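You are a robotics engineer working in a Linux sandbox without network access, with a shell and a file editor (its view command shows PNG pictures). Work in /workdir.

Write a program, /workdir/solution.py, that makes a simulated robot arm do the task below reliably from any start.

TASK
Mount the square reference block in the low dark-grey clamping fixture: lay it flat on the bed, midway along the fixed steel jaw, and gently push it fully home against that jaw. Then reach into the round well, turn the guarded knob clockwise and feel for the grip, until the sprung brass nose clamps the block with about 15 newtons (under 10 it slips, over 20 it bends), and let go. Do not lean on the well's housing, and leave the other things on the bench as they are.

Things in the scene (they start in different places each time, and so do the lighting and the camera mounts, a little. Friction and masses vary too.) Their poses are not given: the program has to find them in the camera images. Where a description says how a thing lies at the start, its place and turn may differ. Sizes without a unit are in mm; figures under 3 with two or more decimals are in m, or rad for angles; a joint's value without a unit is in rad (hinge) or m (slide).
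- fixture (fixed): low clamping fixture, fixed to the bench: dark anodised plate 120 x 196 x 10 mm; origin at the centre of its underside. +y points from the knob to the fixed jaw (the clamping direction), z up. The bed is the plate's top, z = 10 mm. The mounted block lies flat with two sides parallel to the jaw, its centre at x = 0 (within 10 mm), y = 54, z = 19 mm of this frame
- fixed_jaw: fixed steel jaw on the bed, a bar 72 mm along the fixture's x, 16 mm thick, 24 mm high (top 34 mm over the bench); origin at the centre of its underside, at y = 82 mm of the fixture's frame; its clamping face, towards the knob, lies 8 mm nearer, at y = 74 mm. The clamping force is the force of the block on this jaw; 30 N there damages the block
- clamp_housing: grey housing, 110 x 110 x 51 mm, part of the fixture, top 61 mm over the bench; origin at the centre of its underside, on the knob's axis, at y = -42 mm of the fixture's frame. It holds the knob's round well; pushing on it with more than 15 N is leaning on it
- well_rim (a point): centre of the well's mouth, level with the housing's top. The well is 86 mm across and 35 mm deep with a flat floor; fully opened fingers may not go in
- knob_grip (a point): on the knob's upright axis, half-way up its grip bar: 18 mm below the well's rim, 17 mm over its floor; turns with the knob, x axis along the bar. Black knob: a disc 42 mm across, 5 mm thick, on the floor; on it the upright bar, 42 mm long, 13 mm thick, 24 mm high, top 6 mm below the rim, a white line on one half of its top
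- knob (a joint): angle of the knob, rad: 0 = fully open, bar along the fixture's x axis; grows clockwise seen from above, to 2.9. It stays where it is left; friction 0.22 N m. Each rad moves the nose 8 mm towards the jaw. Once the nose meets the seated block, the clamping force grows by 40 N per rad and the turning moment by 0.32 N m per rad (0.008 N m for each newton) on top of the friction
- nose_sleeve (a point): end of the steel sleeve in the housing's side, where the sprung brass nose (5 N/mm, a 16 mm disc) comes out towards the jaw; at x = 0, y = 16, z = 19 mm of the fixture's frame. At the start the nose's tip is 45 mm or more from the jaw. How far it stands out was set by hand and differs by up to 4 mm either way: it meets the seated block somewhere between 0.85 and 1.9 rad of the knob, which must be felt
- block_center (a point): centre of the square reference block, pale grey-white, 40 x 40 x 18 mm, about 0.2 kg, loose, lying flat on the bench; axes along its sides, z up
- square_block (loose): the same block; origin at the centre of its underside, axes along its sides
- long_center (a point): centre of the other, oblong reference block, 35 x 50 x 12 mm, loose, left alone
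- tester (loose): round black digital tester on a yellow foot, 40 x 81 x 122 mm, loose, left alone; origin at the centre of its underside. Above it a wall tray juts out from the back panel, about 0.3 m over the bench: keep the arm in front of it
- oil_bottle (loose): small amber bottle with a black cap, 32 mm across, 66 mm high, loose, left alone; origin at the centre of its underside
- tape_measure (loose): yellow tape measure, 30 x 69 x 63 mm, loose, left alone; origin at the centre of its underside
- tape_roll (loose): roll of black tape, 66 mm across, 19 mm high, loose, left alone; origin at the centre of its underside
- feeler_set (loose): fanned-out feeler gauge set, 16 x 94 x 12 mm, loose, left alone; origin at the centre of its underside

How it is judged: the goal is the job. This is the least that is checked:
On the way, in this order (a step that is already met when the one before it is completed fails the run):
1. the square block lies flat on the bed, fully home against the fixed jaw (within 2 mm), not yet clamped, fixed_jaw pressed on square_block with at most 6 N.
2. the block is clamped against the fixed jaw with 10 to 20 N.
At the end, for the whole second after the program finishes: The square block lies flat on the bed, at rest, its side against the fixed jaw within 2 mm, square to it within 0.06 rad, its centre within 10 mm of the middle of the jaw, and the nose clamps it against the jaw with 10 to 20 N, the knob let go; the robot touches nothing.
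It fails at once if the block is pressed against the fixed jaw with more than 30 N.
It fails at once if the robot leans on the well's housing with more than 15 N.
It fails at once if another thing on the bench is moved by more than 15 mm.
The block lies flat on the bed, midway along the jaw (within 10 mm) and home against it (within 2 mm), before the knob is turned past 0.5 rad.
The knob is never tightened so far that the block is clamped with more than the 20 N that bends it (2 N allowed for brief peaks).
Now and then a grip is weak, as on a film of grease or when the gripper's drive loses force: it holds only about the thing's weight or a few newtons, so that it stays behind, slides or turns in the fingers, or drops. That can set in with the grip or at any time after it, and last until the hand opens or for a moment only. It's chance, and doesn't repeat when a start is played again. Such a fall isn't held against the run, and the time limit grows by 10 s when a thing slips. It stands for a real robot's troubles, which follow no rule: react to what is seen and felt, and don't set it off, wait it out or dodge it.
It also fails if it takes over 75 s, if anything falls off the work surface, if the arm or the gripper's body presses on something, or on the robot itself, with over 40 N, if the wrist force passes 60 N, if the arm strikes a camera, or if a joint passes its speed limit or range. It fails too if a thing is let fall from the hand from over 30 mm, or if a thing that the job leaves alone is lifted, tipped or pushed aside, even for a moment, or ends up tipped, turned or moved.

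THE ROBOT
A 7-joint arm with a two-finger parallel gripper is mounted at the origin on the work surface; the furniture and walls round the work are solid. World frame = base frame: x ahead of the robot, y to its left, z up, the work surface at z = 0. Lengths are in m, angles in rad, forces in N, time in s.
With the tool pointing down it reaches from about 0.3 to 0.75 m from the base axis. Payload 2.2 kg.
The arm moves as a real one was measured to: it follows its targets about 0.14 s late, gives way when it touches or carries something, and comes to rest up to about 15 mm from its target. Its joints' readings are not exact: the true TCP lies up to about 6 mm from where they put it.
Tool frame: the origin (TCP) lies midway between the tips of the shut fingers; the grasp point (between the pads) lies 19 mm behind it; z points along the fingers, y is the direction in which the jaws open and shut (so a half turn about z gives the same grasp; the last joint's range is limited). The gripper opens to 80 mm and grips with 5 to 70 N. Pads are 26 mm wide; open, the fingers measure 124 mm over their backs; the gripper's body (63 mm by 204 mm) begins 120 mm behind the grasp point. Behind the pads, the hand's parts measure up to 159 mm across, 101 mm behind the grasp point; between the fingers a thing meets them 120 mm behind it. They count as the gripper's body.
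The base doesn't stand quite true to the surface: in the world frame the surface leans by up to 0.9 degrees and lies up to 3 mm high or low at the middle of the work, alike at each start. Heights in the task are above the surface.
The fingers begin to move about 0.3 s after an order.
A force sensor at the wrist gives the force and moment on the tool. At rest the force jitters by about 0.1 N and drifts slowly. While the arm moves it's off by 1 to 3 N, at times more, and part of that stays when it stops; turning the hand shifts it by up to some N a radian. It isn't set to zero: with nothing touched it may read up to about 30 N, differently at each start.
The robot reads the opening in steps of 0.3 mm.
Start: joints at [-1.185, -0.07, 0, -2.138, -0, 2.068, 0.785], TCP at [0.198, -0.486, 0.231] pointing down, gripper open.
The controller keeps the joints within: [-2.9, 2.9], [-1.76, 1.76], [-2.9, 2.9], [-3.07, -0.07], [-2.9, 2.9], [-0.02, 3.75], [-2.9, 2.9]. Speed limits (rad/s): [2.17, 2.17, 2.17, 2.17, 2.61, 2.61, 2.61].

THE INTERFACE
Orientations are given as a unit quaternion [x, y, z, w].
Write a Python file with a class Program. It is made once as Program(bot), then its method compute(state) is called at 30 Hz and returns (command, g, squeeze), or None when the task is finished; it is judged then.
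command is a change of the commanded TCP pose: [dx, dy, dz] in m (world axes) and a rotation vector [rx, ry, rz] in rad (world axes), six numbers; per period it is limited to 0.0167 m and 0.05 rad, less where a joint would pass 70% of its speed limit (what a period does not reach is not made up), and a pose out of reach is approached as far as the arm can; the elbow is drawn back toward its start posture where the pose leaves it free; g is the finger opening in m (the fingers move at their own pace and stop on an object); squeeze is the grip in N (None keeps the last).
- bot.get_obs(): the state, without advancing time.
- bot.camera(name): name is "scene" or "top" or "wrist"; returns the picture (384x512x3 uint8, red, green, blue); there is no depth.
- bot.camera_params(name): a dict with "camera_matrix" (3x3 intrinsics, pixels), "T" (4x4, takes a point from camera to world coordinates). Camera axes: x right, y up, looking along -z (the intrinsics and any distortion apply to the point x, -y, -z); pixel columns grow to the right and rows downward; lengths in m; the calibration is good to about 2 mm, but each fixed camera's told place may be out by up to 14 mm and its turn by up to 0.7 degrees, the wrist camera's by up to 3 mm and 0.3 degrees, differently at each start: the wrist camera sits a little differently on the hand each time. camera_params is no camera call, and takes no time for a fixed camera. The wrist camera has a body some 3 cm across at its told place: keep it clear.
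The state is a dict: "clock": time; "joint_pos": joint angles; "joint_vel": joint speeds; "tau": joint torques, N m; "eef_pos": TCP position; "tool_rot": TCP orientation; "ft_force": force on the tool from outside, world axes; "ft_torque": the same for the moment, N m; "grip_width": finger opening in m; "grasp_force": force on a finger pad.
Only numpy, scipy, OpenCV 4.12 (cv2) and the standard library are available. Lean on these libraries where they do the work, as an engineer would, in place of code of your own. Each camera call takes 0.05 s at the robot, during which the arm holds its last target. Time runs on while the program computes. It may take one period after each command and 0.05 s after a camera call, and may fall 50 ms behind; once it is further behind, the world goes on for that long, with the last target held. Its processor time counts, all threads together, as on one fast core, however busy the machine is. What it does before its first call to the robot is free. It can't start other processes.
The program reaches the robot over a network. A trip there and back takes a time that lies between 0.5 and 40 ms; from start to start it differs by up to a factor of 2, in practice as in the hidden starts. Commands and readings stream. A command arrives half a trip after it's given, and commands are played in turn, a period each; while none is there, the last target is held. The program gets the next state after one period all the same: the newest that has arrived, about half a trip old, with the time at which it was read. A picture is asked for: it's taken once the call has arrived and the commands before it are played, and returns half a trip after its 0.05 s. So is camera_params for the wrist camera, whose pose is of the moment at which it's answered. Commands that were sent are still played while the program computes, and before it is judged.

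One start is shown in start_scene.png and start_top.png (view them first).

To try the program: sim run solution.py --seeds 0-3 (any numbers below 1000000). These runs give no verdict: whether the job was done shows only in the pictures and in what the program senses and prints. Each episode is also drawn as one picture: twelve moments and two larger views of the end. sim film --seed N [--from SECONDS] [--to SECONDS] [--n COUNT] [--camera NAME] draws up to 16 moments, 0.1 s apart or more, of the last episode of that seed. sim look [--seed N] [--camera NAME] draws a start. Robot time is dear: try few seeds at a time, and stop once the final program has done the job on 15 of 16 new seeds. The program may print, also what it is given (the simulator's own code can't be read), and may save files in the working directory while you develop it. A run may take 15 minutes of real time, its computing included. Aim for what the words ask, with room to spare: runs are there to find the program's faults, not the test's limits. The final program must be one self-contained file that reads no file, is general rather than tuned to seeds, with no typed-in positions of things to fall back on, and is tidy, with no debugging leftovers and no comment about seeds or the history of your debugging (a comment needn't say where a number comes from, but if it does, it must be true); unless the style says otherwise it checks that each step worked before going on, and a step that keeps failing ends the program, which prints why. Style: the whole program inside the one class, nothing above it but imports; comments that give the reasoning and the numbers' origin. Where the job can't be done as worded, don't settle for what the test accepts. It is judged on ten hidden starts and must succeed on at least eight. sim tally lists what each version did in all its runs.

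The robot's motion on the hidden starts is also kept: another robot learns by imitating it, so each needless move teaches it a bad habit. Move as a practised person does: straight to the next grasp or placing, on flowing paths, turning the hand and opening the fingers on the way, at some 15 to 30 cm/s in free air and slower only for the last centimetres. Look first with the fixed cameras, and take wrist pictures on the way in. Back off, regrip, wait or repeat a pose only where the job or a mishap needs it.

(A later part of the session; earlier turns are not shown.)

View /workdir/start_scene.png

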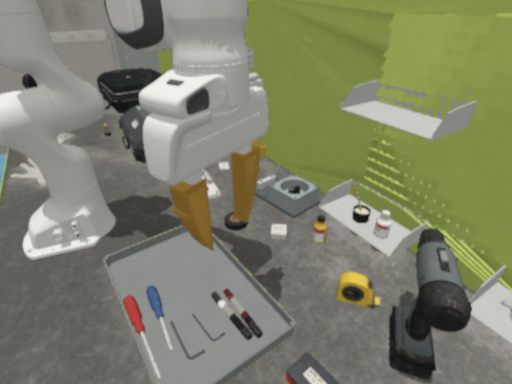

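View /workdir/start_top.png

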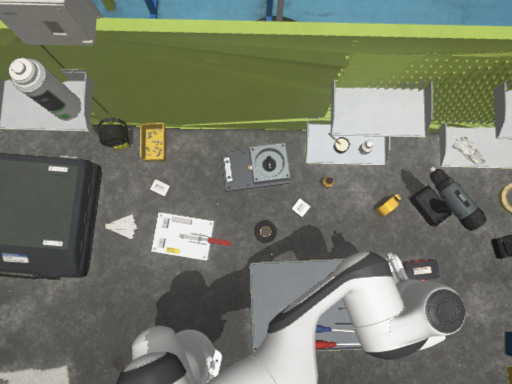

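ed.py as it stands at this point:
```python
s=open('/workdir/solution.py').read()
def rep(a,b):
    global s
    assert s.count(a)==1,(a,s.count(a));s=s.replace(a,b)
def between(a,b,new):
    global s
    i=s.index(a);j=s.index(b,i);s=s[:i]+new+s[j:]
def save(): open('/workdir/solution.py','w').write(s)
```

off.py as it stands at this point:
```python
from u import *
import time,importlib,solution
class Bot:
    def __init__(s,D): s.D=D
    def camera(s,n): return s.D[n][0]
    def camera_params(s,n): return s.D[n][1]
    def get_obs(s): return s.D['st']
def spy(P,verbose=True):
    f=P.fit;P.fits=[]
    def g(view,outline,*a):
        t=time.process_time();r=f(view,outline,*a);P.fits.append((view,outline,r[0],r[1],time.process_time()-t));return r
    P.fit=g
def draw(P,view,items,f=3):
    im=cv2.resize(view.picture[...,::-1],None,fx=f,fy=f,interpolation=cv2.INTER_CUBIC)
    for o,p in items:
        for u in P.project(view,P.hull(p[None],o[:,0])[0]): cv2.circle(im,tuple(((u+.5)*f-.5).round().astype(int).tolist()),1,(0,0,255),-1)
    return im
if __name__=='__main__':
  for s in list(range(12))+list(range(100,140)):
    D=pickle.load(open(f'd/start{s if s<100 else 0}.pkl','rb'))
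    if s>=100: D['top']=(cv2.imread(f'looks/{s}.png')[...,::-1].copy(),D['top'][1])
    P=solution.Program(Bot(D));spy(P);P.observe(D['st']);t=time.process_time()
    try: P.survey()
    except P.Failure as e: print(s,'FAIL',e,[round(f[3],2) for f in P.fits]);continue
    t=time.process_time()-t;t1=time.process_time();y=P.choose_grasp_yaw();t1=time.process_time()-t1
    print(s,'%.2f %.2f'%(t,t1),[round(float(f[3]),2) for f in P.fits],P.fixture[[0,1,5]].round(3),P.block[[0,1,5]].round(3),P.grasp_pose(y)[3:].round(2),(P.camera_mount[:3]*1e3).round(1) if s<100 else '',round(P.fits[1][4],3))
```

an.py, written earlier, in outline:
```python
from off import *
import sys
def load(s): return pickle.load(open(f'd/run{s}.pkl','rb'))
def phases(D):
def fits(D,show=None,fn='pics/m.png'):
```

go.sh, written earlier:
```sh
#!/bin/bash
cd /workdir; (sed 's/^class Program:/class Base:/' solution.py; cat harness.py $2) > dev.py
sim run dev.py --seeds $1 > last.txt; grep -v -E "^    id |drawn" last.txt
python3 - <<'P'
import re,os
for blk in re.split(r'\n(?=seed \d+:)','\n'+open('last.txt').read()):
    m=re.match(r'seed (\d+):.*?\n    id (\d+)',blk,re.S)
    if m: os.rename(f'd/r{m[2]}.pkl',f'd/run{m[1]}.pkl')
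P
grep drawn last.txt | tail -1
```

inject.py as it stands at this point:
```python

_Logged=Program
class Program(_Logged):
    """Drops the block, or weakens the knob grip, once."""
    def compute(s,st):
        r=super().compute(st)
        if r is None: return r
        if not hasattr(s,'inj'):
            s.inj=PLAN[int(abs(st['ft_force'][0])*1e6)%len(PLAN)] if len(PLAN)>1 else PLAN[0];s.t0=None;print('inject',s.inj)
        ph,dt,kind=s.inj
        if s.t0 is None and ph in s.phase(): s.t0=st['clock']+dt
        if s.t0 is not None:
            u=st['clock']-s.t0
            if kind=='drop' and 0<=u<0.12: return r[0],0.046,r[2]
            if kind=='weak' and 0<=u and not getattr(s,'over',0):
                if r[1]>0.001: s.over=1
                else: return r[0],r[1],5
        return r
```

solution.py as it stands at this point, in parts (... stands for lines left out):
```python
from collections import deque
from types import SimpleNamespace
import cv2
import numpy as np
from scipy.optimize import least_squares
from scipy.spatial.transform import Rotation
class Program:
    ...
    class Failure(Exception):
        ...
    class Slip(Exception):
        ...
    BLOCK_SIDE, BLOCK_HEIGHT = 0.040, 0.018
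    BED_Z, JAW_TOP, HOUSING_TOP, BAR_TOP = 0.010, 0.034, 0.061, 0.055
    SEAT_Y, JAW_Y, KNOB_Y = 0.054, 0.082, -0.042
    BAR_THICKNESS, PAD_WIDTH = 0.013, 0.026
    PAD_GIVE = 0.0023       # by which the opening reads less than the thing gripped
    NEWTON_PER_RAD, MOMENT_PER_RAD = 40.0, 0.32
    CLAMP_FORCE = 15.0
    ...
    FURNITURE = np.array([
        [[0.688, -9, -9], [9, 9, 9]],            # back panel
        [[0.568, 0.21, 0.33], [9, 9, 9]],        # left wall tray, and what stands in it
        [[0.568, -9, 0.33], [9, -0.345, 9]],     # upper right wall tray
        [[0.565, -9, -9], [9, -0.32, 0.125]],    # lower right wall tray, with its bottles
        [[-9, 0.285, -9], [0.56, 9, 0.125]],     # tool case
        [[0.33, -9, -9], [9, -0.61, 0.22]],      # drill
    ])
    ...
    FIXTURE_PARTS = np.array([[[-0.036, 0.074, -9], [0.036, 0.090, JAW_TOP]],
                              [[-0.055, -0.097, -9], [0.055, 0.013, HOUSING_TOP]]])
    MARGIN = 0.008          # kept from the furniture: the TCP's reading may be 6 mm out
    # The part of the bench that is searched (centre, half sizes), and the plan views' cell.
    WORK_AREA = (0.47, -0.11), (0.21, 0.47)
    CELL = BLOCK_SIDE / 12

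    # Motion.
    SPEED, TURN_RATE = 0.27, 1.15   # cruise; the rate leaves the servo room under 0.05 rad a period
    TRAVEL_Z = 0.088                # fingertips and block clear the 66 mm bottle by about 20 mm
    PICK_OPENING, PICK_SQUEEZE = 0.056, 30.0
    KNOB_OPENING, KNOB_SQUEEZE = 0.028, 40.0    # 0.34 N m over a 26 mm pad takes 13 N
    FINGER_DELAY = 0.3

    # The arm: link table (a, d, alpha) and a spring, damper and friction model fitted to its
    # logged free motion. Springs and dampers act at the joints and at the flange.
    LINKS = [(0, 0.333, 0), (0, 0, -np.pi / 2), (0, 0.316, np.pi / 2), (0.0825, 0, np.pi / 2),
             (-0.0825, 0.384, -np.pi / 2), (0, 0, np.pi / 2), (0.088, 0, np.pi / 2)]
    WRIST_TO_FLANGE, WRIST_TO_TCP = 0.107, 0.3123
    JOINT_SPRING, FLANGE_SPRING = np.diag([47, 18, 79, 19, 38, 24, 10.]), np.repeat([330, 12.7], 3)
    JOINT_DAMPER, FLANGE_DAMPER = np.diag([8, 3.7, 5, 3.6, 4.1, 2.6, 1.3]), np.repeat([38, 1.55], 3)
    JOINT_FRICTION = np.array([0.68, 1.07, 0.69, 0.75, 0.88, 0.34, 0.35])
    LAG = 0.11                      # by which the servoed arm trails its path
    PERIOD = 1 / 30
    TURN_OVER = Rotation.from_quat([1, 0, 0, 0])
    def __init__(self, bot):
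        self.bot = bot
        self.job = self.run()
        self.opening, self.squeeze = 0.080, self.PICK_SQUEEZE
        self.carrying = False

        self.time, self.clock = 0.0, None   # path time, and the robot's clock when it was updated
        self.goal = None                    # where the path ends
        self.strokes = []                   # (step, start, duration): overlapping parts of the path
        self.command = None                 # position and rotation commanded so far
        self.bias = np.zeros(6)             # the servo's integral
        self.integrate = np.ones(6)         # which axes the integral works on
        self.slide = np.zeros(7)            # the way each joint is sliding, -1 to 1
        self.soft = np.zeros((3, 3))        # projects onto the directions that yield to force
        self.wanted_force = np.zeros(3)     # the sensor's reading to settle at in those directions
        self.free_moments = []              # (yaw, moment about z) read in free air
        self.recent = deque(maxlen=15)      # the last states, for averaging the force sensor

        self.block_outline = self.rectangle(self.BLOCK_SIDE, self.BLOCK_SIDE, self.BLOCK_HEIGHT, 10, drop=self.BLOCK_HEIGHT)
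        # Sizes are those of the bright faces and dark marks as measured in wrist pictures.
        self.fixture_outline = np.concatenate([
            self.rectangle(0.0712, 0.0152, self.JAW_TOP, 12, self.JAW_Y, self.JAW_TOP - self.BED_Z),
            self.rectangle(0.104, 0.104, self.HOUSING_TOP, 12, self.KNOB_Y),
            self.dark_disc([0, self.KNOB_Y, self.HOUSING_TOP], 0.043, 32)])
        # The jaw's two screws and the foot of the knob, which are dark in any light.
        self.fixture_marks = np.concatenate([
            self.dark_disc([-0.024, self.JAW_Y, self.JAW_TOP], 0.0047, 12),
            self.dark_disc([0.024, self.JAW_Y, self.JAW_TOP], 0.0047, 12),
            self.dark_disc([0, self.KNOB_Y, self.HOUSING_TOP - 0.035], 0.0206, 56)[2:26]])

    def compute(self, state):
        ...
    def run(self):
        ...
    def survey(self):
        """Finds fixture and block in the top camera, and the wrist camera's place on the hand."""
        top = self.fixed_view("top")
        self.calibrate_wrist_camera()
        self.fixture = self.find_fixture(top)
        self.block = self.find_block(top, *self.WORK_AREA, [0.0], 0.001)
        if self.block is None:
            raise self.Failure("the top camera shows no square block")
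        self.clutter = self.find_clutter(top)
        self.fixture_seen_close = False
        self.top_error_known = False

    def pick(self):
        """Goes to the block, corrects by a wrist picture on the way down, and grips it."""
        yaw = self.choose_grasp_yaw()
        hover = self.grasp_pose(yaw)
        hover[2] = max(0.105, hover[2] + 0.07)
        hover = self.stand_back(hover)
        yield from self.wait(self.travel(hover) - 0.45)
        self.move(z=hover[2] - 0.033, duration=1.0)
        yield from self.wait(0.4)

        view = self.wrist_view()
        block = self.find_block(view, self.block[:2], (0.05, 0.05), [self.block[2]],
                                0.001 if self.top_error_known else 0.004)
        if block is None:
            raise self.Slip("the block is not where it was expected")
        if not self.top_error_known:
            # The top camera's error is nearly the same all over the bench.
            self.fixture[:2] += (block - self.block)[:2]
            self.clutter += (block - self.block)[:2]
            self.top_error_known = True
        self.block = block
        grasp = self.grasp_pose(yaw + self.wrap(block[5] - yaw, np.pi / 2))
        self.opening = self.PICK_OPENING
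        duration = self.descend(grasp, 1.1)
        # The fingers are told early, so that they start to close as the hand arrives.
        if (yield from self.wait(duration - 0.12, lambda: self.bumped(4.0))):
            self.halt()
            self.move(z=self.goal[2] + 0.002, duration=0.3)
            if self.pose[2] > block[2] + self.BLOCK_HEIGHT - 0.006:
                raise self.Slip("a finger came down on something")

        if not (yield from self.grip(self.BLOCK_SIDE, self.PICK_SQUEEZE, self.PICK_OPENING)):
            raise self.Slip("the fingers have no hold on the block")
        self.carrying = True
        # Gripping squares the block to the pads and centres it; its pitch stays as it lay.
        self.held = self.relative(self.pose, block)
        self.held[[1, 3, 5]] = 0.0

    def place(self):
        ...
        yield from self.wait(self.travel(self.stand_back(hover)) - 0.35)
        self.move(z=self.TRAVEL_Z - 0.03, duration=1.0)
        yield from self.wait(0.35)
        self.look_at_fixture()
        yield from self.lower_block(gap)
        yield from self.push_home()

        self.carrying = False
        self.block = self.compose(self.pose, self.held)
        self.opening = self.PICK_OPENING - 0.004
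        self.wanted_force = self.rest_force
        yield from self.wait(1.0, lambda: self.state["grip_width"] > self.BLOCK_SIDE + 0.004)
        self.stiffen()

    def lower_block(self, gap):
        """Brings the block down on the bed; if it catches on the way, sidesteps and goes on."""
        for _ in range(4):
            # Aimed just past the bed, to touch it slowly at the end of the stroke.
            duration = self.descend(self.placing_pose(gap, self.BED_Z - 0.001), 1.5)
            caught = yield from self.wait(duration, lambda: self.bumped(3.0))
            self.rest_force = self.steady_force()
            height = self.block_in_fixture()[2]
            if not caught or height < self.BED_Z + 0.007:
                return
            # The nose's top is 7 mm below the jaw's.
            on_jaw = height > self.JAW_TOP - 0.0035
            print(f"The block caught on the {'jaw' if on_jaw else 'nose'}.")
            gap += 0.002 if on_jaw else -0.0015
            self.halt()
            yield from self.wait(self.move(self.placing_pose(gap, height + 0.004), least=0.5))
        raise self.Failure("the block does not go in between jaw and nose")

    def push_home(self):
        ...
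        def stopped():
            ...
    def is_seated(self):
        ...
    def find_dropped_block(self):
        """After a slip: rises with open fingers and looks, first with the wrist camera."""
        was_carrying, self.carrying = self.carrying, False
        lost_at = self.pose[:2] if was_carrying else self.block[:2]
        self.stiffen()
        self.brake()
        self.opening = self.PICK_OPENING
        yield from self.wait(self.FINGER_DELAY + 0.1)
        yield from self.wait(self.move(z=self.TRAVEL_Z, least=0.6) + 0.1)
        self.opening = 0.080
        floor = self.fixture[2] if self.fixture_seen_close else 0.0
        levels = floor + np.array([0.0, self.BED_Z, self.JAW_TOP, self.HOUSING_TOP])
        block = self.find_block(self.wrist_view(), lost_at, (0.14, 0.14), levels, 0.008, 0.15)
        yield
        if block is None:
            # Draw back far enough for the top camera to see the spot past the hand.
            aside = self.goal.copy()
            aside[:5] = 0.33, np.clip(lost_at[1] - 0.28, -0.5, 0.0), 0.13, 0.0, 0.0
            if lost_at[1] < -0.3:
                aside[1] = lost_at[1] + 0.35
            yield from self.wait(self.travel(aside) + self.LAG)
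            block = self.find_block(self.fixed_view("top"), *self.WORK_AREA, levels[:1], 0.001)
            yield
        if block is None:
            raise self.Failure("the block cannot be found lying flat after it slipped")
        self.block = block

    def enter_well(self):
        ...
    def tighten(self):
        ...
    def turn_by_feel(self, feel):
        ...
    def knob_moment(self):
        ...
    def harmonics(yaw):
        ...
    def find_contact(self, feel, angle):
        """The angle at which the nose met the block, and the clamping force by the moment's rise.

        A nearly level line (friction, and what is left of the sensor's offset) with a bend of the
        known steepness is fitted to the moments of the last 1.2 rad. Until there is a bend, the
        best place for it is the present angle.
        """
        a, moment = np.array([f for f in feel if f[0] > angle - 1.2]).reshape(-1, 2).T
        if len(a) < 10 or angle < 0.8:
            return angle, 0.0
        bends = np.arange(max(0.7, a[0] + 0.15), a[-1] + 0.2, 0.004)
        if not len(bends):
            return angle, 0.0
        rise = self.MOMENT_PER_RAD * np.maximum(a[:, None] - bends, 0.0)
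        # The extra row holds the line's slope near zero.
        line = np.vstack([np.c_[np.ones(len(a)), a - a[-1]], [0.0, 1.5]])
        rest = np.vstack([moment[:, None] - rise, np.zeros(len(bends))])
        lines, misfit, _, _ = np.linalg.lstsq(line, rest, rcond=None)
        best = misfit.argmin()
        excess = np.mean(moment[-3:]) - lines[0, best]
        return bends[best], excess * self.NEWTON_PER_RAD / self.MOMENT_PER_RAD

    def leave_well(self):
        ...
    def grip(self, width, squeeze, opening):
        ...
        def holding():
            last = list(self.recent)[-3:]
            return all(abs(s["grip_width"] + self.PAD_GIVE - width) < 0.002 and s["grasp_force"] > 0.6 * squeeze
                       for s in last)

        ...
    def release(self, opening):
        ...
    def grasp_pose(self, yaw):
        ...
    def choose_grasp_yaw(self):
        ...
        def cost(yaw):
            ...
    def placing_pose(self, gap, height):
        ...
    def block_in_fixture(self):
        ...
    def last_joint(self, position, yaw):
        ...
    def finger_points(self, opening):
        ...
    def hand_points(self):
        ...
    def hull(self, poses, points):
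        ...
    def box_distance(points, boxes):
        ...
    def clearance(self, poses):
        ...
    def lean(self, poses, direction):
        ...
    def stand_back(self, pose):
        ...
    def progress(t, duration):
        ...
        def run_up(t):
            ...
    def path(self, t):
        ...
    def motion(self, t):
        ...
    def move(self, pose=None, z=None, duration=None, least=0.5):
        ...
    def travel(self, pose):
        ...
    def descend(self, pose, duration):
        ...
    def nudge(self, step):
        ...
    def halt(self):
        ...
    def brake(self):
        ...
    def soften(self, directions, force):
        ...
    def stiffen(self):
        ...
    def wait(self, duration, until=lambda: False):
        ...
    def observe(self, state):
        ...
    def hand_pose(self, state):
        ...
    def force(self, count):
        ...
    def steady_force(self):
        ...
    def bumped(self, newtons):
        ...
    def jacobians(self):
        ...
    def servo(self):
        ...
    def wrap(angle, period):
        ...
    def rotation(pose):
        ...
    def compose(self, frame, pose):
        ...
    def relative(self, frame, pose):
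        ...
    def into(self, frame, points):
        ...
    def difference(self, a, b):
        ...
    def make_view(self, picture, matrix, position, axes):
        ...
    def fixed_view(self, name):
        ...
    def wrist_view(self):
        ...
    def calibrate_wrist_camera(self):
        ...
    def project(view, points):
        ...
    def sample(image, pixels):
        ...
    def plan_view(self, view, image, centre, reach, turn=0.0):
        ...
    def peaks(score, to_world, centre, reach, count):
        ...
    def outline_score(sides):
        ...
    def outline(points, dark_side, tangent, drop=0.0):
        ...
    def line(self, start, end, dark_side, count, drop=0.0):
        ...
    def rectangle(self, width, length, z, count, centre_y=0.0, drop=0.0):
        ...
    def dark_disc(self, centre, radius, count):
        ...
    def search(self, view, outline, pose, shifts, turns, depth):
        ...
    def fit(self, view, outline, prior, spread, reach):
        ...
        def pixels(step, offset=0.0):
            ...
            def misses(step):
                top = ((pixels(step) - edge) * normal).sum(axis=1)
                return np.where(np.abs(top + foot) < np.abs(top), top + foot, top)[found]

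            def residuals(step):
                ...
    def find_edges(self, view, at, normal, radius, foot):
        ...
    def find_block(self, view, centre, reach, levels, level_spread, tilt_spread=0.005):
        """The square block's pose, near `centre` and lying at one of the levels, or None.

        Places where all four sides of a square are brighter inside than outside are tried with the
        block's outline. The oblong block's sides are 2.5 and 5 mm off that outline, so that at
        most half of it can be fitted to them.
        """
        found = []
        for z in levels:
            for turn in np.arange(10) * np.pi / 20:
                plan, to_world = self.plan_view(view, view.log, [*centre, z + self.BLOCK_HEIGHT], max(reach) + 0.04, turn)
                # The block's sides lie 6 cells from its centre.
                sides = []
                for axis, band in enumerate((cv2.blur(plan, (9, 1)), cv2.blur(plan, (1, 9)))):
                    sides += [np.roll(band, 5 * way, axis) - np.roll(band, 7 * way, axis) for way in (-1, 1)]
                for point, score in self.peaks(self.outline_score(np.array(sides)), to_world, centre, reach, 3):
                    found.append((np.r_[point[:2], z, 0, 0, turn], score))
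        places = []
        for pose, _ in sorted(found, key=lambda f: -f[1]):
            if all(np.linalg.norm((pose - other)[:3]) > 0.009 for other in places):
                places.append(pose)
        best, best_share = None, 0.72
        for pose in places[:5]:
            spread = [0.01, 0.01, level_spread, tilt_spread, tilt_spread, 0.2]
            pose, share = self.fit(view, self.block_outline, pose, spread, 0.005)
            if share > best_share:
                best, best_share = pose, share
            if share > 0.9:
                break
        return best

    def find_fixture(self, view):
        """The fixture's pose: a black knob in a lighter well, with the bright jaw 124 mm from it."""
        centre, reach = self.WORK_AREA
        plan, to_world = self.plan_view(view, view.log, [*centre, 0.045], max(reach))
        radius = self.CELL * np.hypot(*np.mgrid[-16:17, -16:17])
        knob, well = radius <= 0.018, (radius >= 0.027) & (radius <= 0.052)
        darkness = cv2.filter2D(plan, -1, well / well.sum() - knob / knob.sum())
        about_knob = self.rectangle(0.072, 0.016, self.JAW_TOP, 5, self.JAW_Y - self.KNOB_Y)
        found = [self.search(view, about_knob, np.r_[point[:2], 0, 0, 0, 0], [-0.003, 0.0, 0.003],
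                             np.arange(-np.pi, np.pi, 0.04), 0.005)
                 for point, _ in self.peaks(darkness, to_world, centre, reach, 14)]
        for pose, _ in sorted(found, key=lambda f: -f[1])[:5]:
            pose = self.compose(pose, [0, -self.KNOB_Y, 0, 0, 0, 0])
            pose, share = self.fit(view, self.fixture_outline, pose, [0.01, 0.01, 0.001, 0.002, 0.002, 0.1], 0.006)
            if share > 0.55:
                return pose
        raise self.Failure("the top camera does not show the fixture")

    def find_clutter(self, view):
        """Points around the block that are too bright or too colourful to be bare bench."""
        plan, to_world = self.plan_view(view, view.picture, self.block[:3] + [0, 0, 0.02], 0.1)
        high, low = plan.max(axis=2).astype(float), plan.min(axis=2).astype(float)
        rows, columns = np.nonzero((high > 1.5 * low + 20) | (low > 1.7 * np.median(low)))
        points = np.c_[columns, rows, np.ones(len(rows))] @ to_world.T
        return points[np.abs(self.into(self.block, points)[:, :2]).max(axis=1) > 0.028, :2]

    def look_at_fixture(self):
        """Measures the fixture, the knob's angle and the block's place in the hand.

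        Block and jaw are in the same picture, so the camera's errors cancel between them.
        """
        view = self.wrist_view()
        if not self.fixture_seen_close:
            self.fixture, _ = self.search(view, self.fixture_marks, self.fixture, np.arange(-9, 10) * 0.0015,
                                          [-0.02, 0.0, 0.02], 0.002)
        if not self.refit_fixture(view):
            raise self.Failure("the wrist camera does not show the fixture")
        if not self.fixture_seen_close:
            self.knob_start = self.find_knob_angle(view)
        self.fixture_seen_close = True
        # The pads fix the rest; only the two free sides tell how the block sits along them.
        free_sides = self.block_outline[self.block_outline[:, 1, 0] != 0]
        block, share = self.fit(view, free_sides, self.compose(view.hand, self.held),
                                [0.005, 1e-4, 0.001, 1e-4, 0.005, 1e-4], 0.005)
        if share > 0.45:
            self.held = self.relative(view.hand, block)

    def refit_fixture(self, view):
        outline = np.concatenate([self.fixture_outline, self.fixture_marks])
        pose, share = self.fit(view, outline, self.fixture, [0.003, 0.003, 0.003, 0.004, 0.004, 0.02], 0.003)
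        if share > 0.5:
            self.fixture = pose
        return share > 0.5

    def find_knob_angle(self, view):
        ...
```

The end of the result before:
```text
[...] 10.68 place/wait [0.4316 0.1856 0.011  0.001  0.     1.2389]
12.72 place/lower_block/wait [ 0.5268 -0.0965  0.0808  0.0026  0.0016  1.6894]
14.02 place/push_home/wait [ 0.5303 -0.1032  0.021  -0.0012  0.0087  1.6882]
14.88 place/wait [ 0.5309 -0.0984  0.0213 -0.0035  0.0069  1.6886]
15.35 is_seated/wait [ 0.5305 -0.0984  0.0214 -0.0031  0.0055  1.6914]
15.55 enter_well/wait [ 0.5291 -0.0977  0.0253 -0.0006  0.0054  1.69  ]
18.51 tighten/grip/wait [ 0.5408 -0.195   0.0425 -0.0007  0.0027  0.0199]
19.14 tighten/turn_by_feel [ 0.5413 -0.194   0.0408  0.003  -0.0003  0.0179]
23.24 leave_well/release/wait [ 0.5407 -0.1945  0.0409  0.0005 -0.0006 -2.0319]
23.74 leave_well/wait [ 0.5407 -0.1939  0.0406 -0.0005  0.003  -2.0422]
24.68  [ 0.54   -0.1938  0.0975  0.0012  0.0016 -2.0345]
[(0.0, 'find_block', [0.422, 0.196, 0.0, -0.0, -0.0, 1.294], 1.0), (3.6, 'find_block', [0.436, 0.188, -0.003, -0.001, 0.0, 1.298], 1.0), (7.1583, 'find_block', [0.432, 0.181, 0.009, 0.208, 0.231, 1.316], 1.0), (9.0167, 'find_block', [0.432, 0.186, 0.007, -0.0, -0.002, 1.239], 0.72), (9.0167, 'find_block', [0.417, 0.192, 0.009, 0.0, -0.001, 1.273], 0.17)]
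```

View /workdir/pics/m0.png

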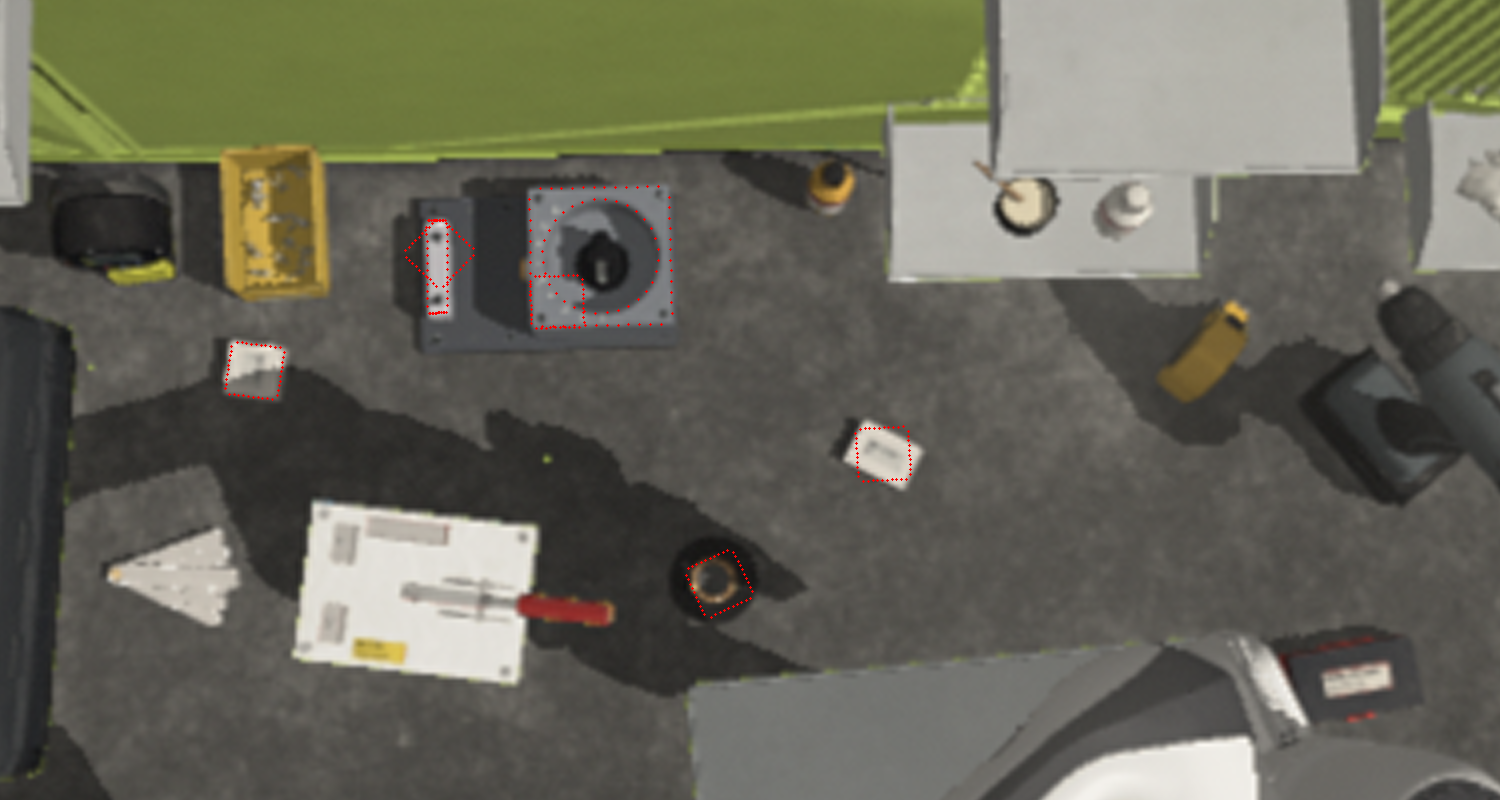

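```bash
cd /workdir; python3 - <<'E'
from ed import *
rep('''                return np.where(np.abs(top + foot) < np.abs(top), top + foot, top)[found]
''','''                nearer = np.where(np.abs(top + foot) < np.abs(top), top + foot, top)
                # A side face under 2.5 pixels high blurs into one edge, anywhere across it.
                return np.where(foot < 2.5, top + np.clip(-top, 0.0, foot), nearer)[found]
''')
between('''        places = []''','''    def find_fixture''','''        tried, best, best_merit = [], None, 0.95
        for pose, score in sorted(found, key=lambda f: -f[1]):
            if len(tried) == 5 or best_merit > score + 0.95:
                break
            if all(np.linalg.norm((pose - other)[:3]) > 0.009 for other in tried):
                tried.append(pose)
                spread = [0.01, 0.01, level_spread, tilt_spread, tilt_spread, 0.2]
                pose, share = self.fit(view, self.block_outline, pose, spread, 0.005)
                if share > 0.6 and share + score > best_merit:
                    best, best_merit = pose, share + score
        return best

''')
between('''        was_carrying, self.carrying''','''        floor = self.fixture[2]''','''        lost_at = self.recent[-4]["eef_pos"][:2] if self.carrying else self.block[:2]
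        self.carrying = False
        self.dropped = True
        self.stiffen()
        self.brake()
        self.opening = self.PICK_OPENING
        yield from self.wait(self.FINGER_DELAY)
        if self.pose[2] < self.TRAVEL_Z - 0.01:
            yield from self.wait(self.move(z=self.TRAVEL_Z) - 0.3)
        self.opening = 0.080
        yield from self.wait(self.travel(self.stand_back(np.r_[lost_at, self.LOOK_Z, self.goal[3:]])) + self.LAG)
''')
rep('''After a slip: rises with open fingers and looks, first with the wrist camera.''','''After a slip: goes back over the spot with open fingers, and looks for the block.''')
rep('max(0.105, hover[2] + 0.07)','max(self.LOOK_Z, hover[2] + 0.07)')
rep('''    PICK_OPENING,''','''    LOOK_Z = 0.105                  # from here the wrist camera sees the block past the fingertips
    PICK_OPENING,''')
rep('''        block = self.find_block(view, self.block[:2], (0.05, 0.05), [self.block[2]],
                                0.001 if self.top_error_known else 0.004)''','''        # A block that has fallen may have come to rest on the edge of something.
        block = self.find_block(view, self.block[:2], (0.05, 0.05), [self.block[2]],
                                0.002 if self.top_error_known else 0.004, 0.1 if self.dropped else 0.005)''')
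rep('''        self.carrying = False

        self.time''','''        self.carrying = self.dropped = False

        self.time''')
save()
E
export OMP_NUM_THREADS=1;python3 off.py | sed 's/np.float64//g' | awk '{print $1,$4,$5,$6,$7}' | paste - - - - - -; python3 - <<'E'
from an import *
import glob,re
for fn in sorted(glob.glob('d/run*.pkl')):
    s=re.findall(r'\d+',fn)[0];D=load(s);f=[f for f in D['fits'] if f['phase']=='find_fixture']
    if not f: continue
    Q=solution.Program(None);spy(Q);b=Q.find_block(Q.make_view(f[0]['pic'],*f[0]['cam']),*Q.WORK_AREA,[0.],.001)
    L=D['L'];r=[l for l in L if 'push_home' in l['phase']]
    if not r: print(s,b,[x[3] for x in Q.fits]);continue
    g=[l for l in L if 'pick/grip' in l['phase']][-1];w=[x for x in D['fits'] if x['phase']=='find_block' and x['hand'] is not None and x['share']>.7][-1]
    v=Q.make_view(w['pic'],*w['cam']);b2=Q.find_block(v,w['pose'][:2],(.05,.05),[0.],.004)
    bl=P.relative(D['v']['fixture'],r[-1]['pose']);pl=P.relative(D['v']['fixture'],P.compose(r[-1]['pose'],D['v']['held']))
    print(s,[round(float(x[3]),2) for x in Q.fits],'tip height on bed %.1f; planned %.1f; seen z %.1f -> true z %.1f at'%(bl[2]*1e3-10,(g['pose'][2]-w['pose'][2])*1e3,w['pose'][2]*1e3,(g['pose'][2]-bl[2]+.01)*1e3),w['pose'][:2].round(2),'held',(D['v']['held'][[0,2]]*1e3).round(1),'home at',((pl[:3]-[0,.054,.01])*1e3).round(1))
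E
```

```text
0 [1.0, 0.72, 1.0] [	1 [1.0, 0.84, 1.0] [	2 [1.0, 0.7, 1.0] [	3 [1.0, 0.7, 1.0] [	4 [1.0, 0.83, 1.0] [	5 [1.0, 0.86, 1.0] [
6 [1.0, 0.7, 1.0] [	7 [1.0, 0.75, 1.0] [	8 [1.0, 0.75, 1.0] [	9 [1.0, 0.74, 1.0] [	10 [1.0, 0.84, 1.0] [	11 [1.0, 0.87, 1.0] [
100 [1.0, 0.83, 1.0] [	101 [1.0, 0.88, 1.0] [	102 [1.0, 0.8, 1.0] [	103 [1.0, 0.81, 1.0] [	104 [1.0, 0.75, 1.0] [	105 [1.0, 0.8, 1.0] [
106 [1.0, 0.8, 1.0] [	107 [1.0, 0.8, 1.0] [	108 [1.0, 0.81, 1.0] [	109 [1.0, 0.73, 1.0] [	110 [1.0, 0.94, 1.0] [	111 [1.0, 0.73, 1.0] [
112 [1.0, 0.81, 1.0] [	113 [1.0, 0.8, 1.0] [	114 [1.0, 0.8, 1.0] [	115 [1.0, 0.79, 1.0] [	116 [1.0, 0.73, 1.0] [	117 [1.0, 0.71, 1.0] [
118 [1.0, 0.9, 1.0] [	119 [1.0, 0.8, 1.0] [	120 [1.0, 0.81, 1.0] [	121 [1.0, 0.77, 0.9] [	122 [1.0, 0.75, 1.0] [	123 [1.0, 0.88, 1.0] [
124 [1.0, 0.8, 1.0] [	125 [1.0, 0.81, 1.0] [	126 [1.0, 0.69, 1.0] [	127 [1.0, 0.75, 1.0] [	128 [1.0, 0.73, 1.0] [	129 [1.0, 0.68, 1.0] [
130 [1.0, 0.9, 1.0] [	131 [1.0, 0.84, 1.0] [	132 [1.0, 0.75, 1.0] [	133 [1.0, 0.9, 1.0] [	134 [1.0, 0.77, 1.0] [	135 [1.0, 0.77, 1.0] [
136 [1.0, 0.75, 1.0] [	137 [1.0, 0.8, 1.0] [	138 [1.0, 0.79, 1.0] [	139 [1.0, 0.91, 1.0] [		
1 [1.0, 0.97] tip height on bed 1.5; planned 3.8; seen z -2.5 -> true z -0.2 at [ 0.39 -0.39] held [-0.8 -5.2] home at [ 0.8 -1.1 -3.7]
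103 [1.0, 1.0] tip height on bed 8.1; planned 6.7; seen z -0.4 -> true z -1.9 at [0.61 0.02] held [ 1.4 -8.4] home at [ 0.9  0.2 -0.1]
11 [1.0, 1.0] tip height on bed 1.0; planned 2.8; seen z -1.2 -> true z 0.7 at [0.4  0.19] held [ 1.7 -4.1] home at [ 0.4 -1.2 -3.2]
113 [1.0, 1.0] tip height on bed 0.2; planned 4.8; seen z -4.7 -> true z 0.0 at [ 0.51 -0.42] held [-0.6 -4.8] home at [ 0.4 -1.3 -4.6]
119 [1.0, 1.0] tip height on bed 0.7; planned 3.7; seen z -2.0 -> true z 1.0 at [0.52 0.03] held [ 1.6 -3.1] home at [ 0.4 -0.8 -2.3]
12 [1.0, 1.0] tip height on bed 7.5; planned 4.2; seen z -0.5 -> true z -3.8 at [ 0.5  -0.23] held [ 0.8 -6.3] home at [-0.3 -0.6  1.2]
121 [1.0, 1.0] tip height on bed 2.7; planned 4.4; seen z -2.8 -> true z -1.0 at [ 0.51 -0.37] held [ 1.3 -4.6] home at [ 0.6 -0.9 -1.9]
13 [1.0, 1.0] tip height on bed 2.2; planned 4.1; seen z -0.7 -> true z 1.2 at [ 0.53 -0.21] held [ 0.7 -4.1] home at [ 0.1 -0.3 -1.9]
132 [1.0, 1.0] tip height on bed 0.2; planned 3.6; seen z -2.6 -> true z 0.8 at [0.48 0.15] held [ 0.4 -3.7] home at [ 0.9 -1.2 -3.5]
14 [1.0, 1.0] tip height on bed 5.1; planned 3.6; seen z 0.4 -> true z -1.1 at [0.53 0.04] held [ 1.9 -4.5] home at [0.2 0.8 0.6]
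15 [1.0, 1.0] tip height on bed 1.4; planned 5.6; seen z -2.9 -> true z 1.3 at [0.55 0.21] held [-0.6 -4.3] home at [-0.4 -1.  -2.9]
16 [1.0, 1.0] tip height on bed 1.6; planned 4.0; seen z -2.9 -> true z -0.5 at [ 0.38 -0.32] held [ 0.9 -3.9] home at [ 0.7 -0.9 -2.3]
17 [1.0, 1.0] tip height on bed 3.3; planned 3.4; seen z -1.6 -> true z -1.5 at [0.49 0.09] held [ 0.5 -4. ] home at [ 0.1 -1.  -0.6]
18 [1.0, 1.0] tip height on bed 1.2; planned 3.8; seen z -1.8 -> true z 0.8 at [0.42 0.19] held [ 0.9 -4.5] home at [-0.5 -1.4 -3.3]
19 [1.0, 1.0] tip height on bed -0.5; planned 3.3; seen z -2.2 -> true z 1.5 at [0.47 0.23] held [-0.2 -2.2] home at [ 0.1 -1.  -2.6]
20 [ 0.5051  0.1438  0.     -0.      0.      1.4385] [np.float64(1.0)]
21 [1.0, 1.0] tip height on bed 2.0; planned 4.2; seen z -0.9 -> true z 1.3 at [0.48 0.22] held [ 1.4 -4.2] home at [ 0.6 -0.3 -2.1]
22 [1.0, 1.0] tip height on bed 1.0; planned 4.5; seen z -2.4 -> true z 1.1 at [0.54 0.03] held [-0.3 -4.2] home at [ 0.8 -0.7 -3.2]
23 [1.0, 1.0] tip height on bed 10.5; planned 4.3; seen z 4.3 -> true z -1.9 at [ 0.33 -0.32] held [-0.8 -6.1] home at [0.9 1.2 4.5]
24 [1.0, 1.0] tip height on bed 4.6; planned 4.1; seen z -0.3 -> true z -0.8 at [ 0.44 -0.28] held [-0.1 -6.4] home at [ 0.9 -0.4 -1.7]
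25 [1.0, 1.0] tip height on bed 2.3; planned 4.0; seen z -1.4 -> true z 0.4 at [ 0.45 -0.38] held [-1.2 -4.2] home at [ 0.4 -0.3 -2. ]
26 [1.0, 1.0] tip height on bed 10.4; planned 3.9; seen z 7.2 -> true z 0.7 at [0.43 0.19] held [ 1.1 -5.2] home at [1.7 1.6 5.1]
3 [1.0, 1.0] tip height on bed 7.7; planned 7.5; seen z -1.8 -> true z -2.0 at [ 0.52 -0.49] held [-0.1 -7.9] home at [ 1.  -0.5 -0.3]
5 [1.0, 1.0] tip height on bed 2.2; planned 3.8; seen z -1.7 -> true z -0.1 at [0.52 0.03] held [ 1.1 -4.3] home at [ 0.6 -0.6 -2.1]
```

```bash
cd /workdir; python3 - <<'E'
from an import *
import glob,re
Q=solution.Program(None)
for size in (.0397,):
  o=Q.rectangle(size,size,.018,19,drop=.018);o=o[(o[:,1,0]!=0)|(np.abs(o[:,0,0])>.0135)];print(len(o))
  for name,oo,sp in (('two',o[o[:,1,0]!=0],[.005,1e-4,.001,1e-4,.005,1e-4]),('corners',o,[.005,.001,.004,1e-4,.02,.005]),('corners2',o,[.005,.001,.004,1e-4,.06,.005])):
   for dz in (0,.007):
    out=[]
    for fn in sorted(glob.glob('d/run*.pkl')):
        s=re.findall(r'\d+',fn)[0];D=load(s);L=D['L'];r=[l for l in L if 'push_home' in l['phase']];f=[f for f in D['fits'] if f['phase']=='look_at_fixture']
        if not r or not f or s in('26',): continue
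        f=f[-1];v=Q.make_view(f['pic'],*f['cam']);h=Q.relative(f['hand'],f['prior']);h[2]+=.002+dz
        p,sh=Q.fit(v,oo,Q.compose(f['hand'],h),sp,.005);h2=Q.relative(f['hand'],p)
        pl=P.relative(D['v']['fixture'],P.compose(r[-1]['pose'],h2));out.append([(pl[1]-.054)*1e3,(pl[2]-.01)*1e3,(h2[4]-h[4])*1e3,sh])
    out=np.array(out);print(name,dz,out.mean(0),out.std(0),np.abs(out).max(0),out[:,3].min())
for fn in sorted(glob.glob('d/run*.pkl')):
    D=pickle.load(open(fn,'rb'));g=[l['st']['grasp_force'] for l in D['L'] if l['phase'].startswith('place/') and l['phase']!='place/wait' or 'turn_by' in l['phase']]
    if g and min(g)<25: print(fn,min(g))
E
```

```text
50
two 0 [ 0.1207 -0.0706 -1.292   0.9605] [1.6479 3.3473 2.8998 0.1231] [ 7.4495 14.1422  8.9812  1.    ] 0.5
two 0.007 [ 1.7323  5.0038 -4.416   0.906 ] [2.9155 5.2475 6.01   0.1623] [ 8.376  16.2605 10.7705  1.    ] 0.5135135135135135
corners 0 [-0.479  -1.3321  0.7665  0.9628] [0.3253 1.1711 9.0861 0.1131] [ 1.086   3.4463 17.0223  1.    ] 0.5365853658536586
corners 0.007 [ 0.2938  1.5288 -2.4419  0.9557] [ 2.4399  5.7025 11.2822  0.0934] [ 8.234  16.5547 21.0987  1.    ] 0.6666666666666666
corners2 0 [-0.4168 -1.3362 -0.8331  0.9561] [ 0.6527  1.3938 24.7531  0.1135] [ 1.559   3.4783 50.9602  1.    ] 0.5609756097560976
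corners2 0.007 [  0.3339   1.563  -27.7887   0.9545] [  1.7535   4.6056 110.1565   0.0971] [  4.853   15.4636 356.918    1.    ] 0.6666666666666666
d/run12.pkl 18.25936960056424
d/run14.pkl 11.472470909357071
d/run23.pkl 17.341942191123962
```

```bash
cd /workdir; python3 - <<'E'
from ed import *
import ed
rep('''        self.block_outline = self.rectangle(self.BLOCK_SIDE, self.BLOCK_SIDE, self.BLOCK_HEIGHT, 10, drop=self.BLOCK_HEIGHT)
        # Sizes are those of the bright faces and dark marks as measured in wrist pictures.
''','''        # Sizes are those of the bright faces and dark marks as measured in wrist pictures.
        self.block_outline = self.rectangle(0.0397, 0.0397, self.BLOCK_HEIGHT, 10, drop=self.BLOCK_HEIGHT)
        outline = self.rectangle(0.0397, 0.0397, self.BLOCK_HEIGHT, 19, drop=self.BLOCK_HEIGHT)
        self.held_outline = outline[np.abs(outline[:, 0, 0]) > self.PAD_WIDTH / 2]     # clear of the pads
''')
between('''        # The pads fix the rest''','''    def refit_fixture''','''        # A weak grip may have let the block slide down the pads.
        best_share, expected = 0.6, self.compose(view.hand, self.held)
        for slid in (0.0, 0.006):
            block, share = self.fit(view, self.held_outline, expected - [0, 0, slid, 0, 0, 0],
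                                    [0.005, 0.001, 0.004, 1e-4, 0.02, 0.005], 0.005)
            if share > best_share:
                best_share, self.held = share, self.relative(view.hand, block)
            if share > 0.9:
                break

''')
rep('if share > 0.6 and share + score > best_merit:','''on_fixture = (np.abs(self.into(self.fixture, pose[:3])[:2]) < [0.07, 0.11]).all()
                if share > 0.6 and share + score > best_merit and (pose[2] < 0.025 or on_fixture):''')
rep('''            if not caught or height < self.BED_Z + 0.007:
                return
            # The nose's top is 7 mm below the jaw's.
''','''            # The nose's top is 17 mm over the bed, and 7 mm below the jaw's.
            if not caught or height < self.BED_Z + 0.011:
                return
''')
save()
E
python3 an.py 12 >/dev/null
```

View /workdir/pics/p.png

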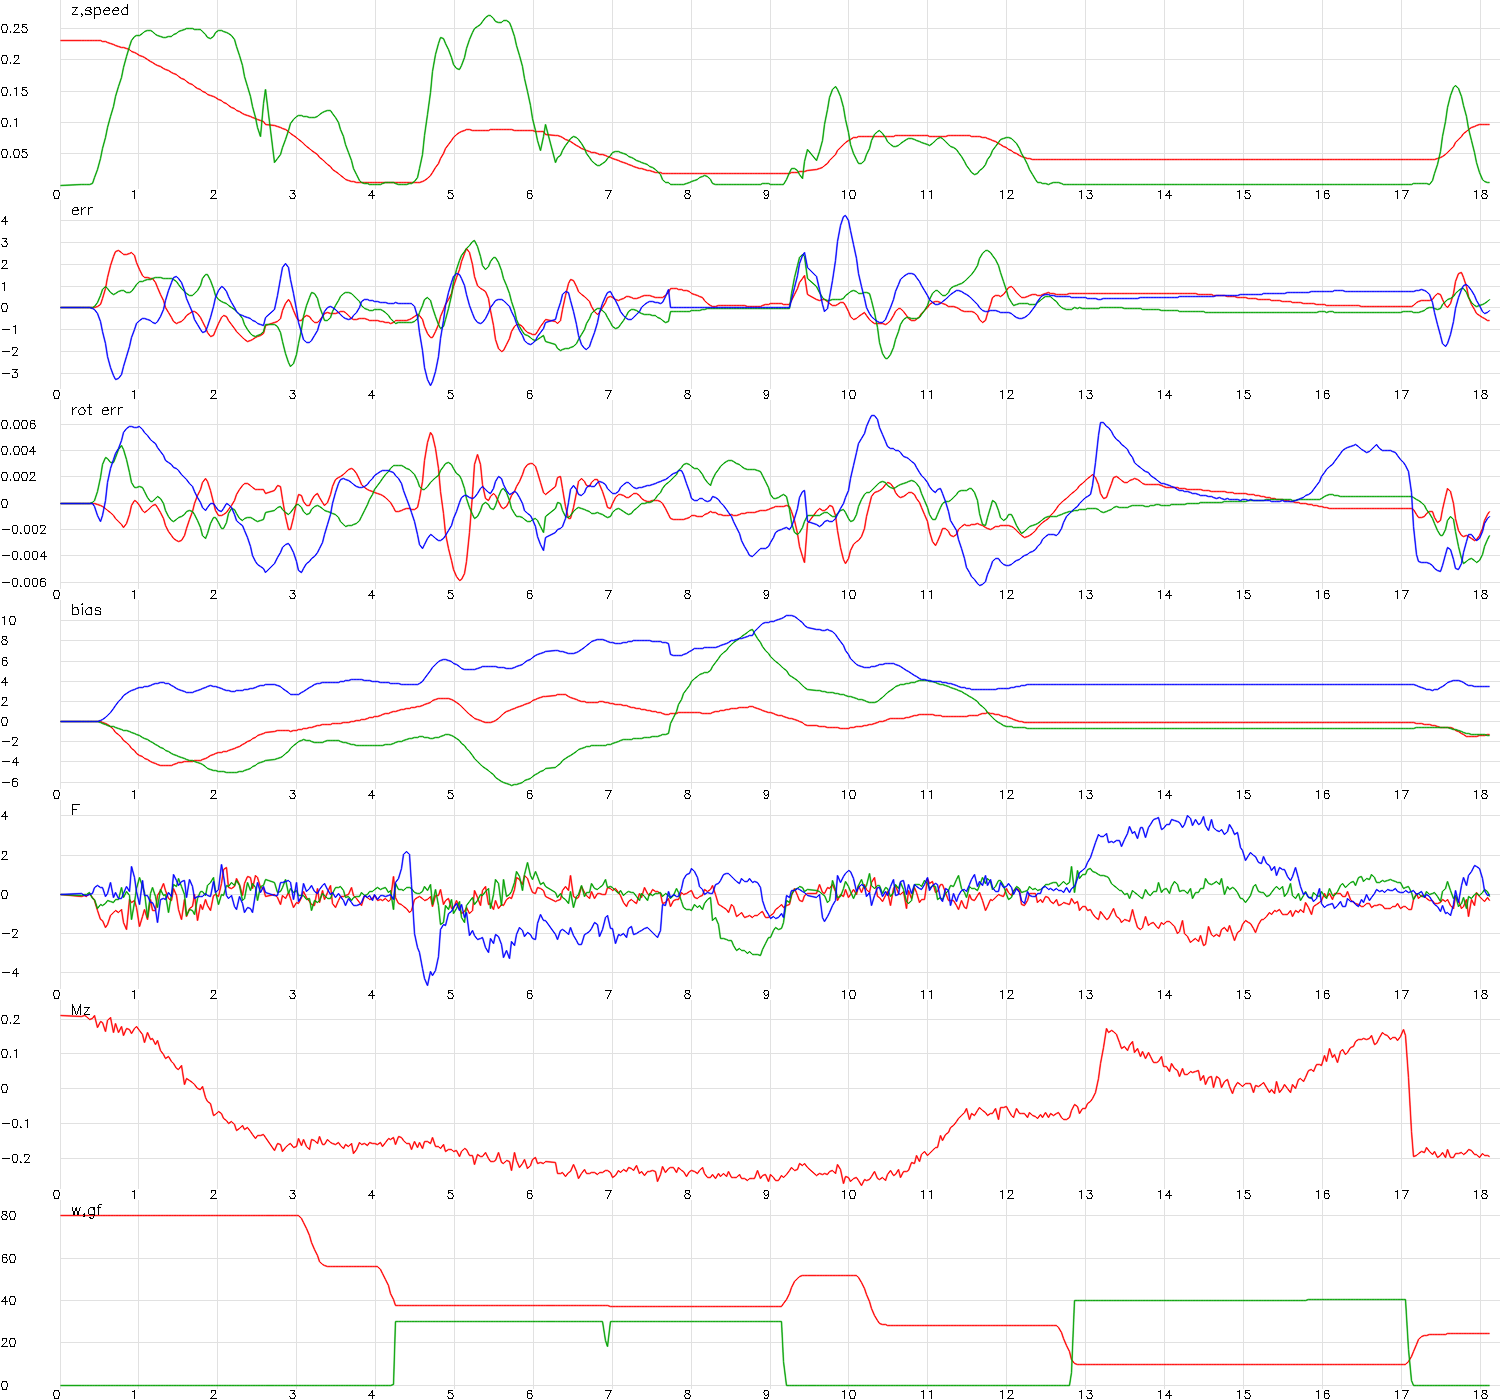

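```bash
cd /workdir; python3 - <<'E'
from ed import *
rep('self.PAD_GIVE - width) < 0.002 and','self.PAD_GIVE - width) < 0.0025 and')
rep('a[-1] + 0.2, 0.004)','a[-1] + 0.01, 0.004)')
rep('(high > 1.5 * low + 20) | (low > 1.7 * np.median(low)))','(high > 1.5 * low + 20) | (low > 1.7 * bench) | (high < 0.3 * bench))')
rep('''        rows, columns = np.nonzero((high''','''        bench = np.percentile(low, 60)
        rows, columns = np.nonzero((high''')
rep('too bright or too colourful','too colourful, bright or black')
between('''            aside = self.goal.copy()''','''            yield from self.wait(self.travel(aside)''','''            aside = np.r_[0.33, lost_at[1] + (0.3 if lost_at[1] < -0.15 else -0.3), 0.13, 0, 0, self.goal[5]]
''')
save()
h=open('inject.py').read()
h=h.replace("if s.t0 is None and ph in s.phase()","if ph=='over' and s.t0 is None and s.carrying and s.into(s.fixture,s.pose[:3])[1]>dt: s.t0=st['clock']\n        if s.t0 is None and ph in s.phase()").replace("0<=u<0.12","0<=u<0.16")
open('inject.py','w').write(h)
E
OMP_NUM_THREADS=1 python3 off.py | grep -c FAIL
(cat inject.py; echo "PLAN=[('over',-0.17,'drop'),('over',-0.13,'drop'),('over',-0.09,'drop'),('over',-0.03,'drop'),('over',0.01,'drop'),('lower_block',0.0,'drop')]") > inj1.py; ./go.sh 0,2,4,7,10,13,20,24 inj1.py | grep -v printed
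```

```text
0
seed 0: ran (23.66 s, 0.07 s of it while the program computed)
  peaks (forces smoothed over 0.04 s; joint_speed as a share of its limit): {'wrist_N': 3.81, 'joint_speed': 0.51}
    inject ('over', -0.03, 'drop')
    Slip: the block left the fingers.
    Contact at 1.22 rad; clamped with 14.8 N by angle, 12.3 N by moment.
seed 2: ran (29.53 s, 0.13 s of it while the program computed)
  peaks (forces smoothed over 0.04 s; joint_speed as a share of its limit): {'wrist_N': 4.55, 'joint_speed': 0.48}
    inject ('over', -0.03, 'drop')
    Slip: the block left the fingers.
    Slip: the block left the fingers.
    Contact at 1.57 rad; clamped with 14.8 N by angle, 13.0 N by moment.
seed 4: ran (22.97 s)
  peaks (forces smoothed over 0.04 s; joint_speed as a share of its limit): {'wrist_N': 4.36, 'joint_speed': 0.5}
    inject ('over', -0.17, 'drop')
    Slip: the block left the fingers.
    Contact at 0.98 rad; clamped with 14.7 N by angle, 13.0 N by moment.
seed 7: ran (23.94 s, 0.07 s of it while the program computed)
  peaks (forces smoothed over 0.04 s; joint_speed as a share of its limit): {'wrist_N': 4.25, 'joint_speed': 0.51}
    inject ('over', -0.09, 'drop')
    Slip: the block left the fingers.
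    Contact at 1.47 rad; clamped with 14.8 N by angle, 13.1 N by moment.
seed 10: ran (24.67 s, 0.05 s of it while the program computed)
  peaks (forces smoothed over 0.04 s; joint_speed as a share of its limit): {'wrist_N': 4.65, 'joint_speed': 0.5}
    inject ('lower_block', 0.0, 'drop')
    Slip: the block left the fingers.
    Contact at 1.08 rad; clamped with 14.7 N by angle, 12.7 N by moment.
seed 13: ran (19.57 s, 0.11 s of it while the program computed)
  peaks (forces smoothed over 0.04 s; joint_speed as a share of its limit): {'wrist_N': 4.11, 'joint_speed': 0.52}
    inject ('lower_block', 0.0, 'drop')
    Contact at 1.11 rad; clamped with 14.8 N by angle, 12.8 N by moment.
seed 20: ran (26.17 s, 0.1 s of it while the program computed)
  peaks (forces smoothed over 0.04 s; joint_speed as a share of its limit): {'wrist_N': 4.55, 'joint_speed': 0.55}
    inject ('over', -0.03, 'drop')
    Slip: the block left the fingers.
    Contact at 1.88 rad; clamped with 14.8 N by angle, 12.3 N by moment.
seed 24: ran (23.69 s, 0.06 s of it while the program computed)
  peaks (forces smoothed over 0.04 s; joint_speed as a share of its limit): {'wrist_N': 4.3, 'joint_speed': 0.5}
    inject ('over', -0.17, 'drop')
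    Slip: the block left the fingers.
    Contact at 1.15 rad; clamped with 14.6 N by angle, 12.5 N by moment.
8 run
seed 24 drawn, picture: /workdir/pics/film_64_24.png
```

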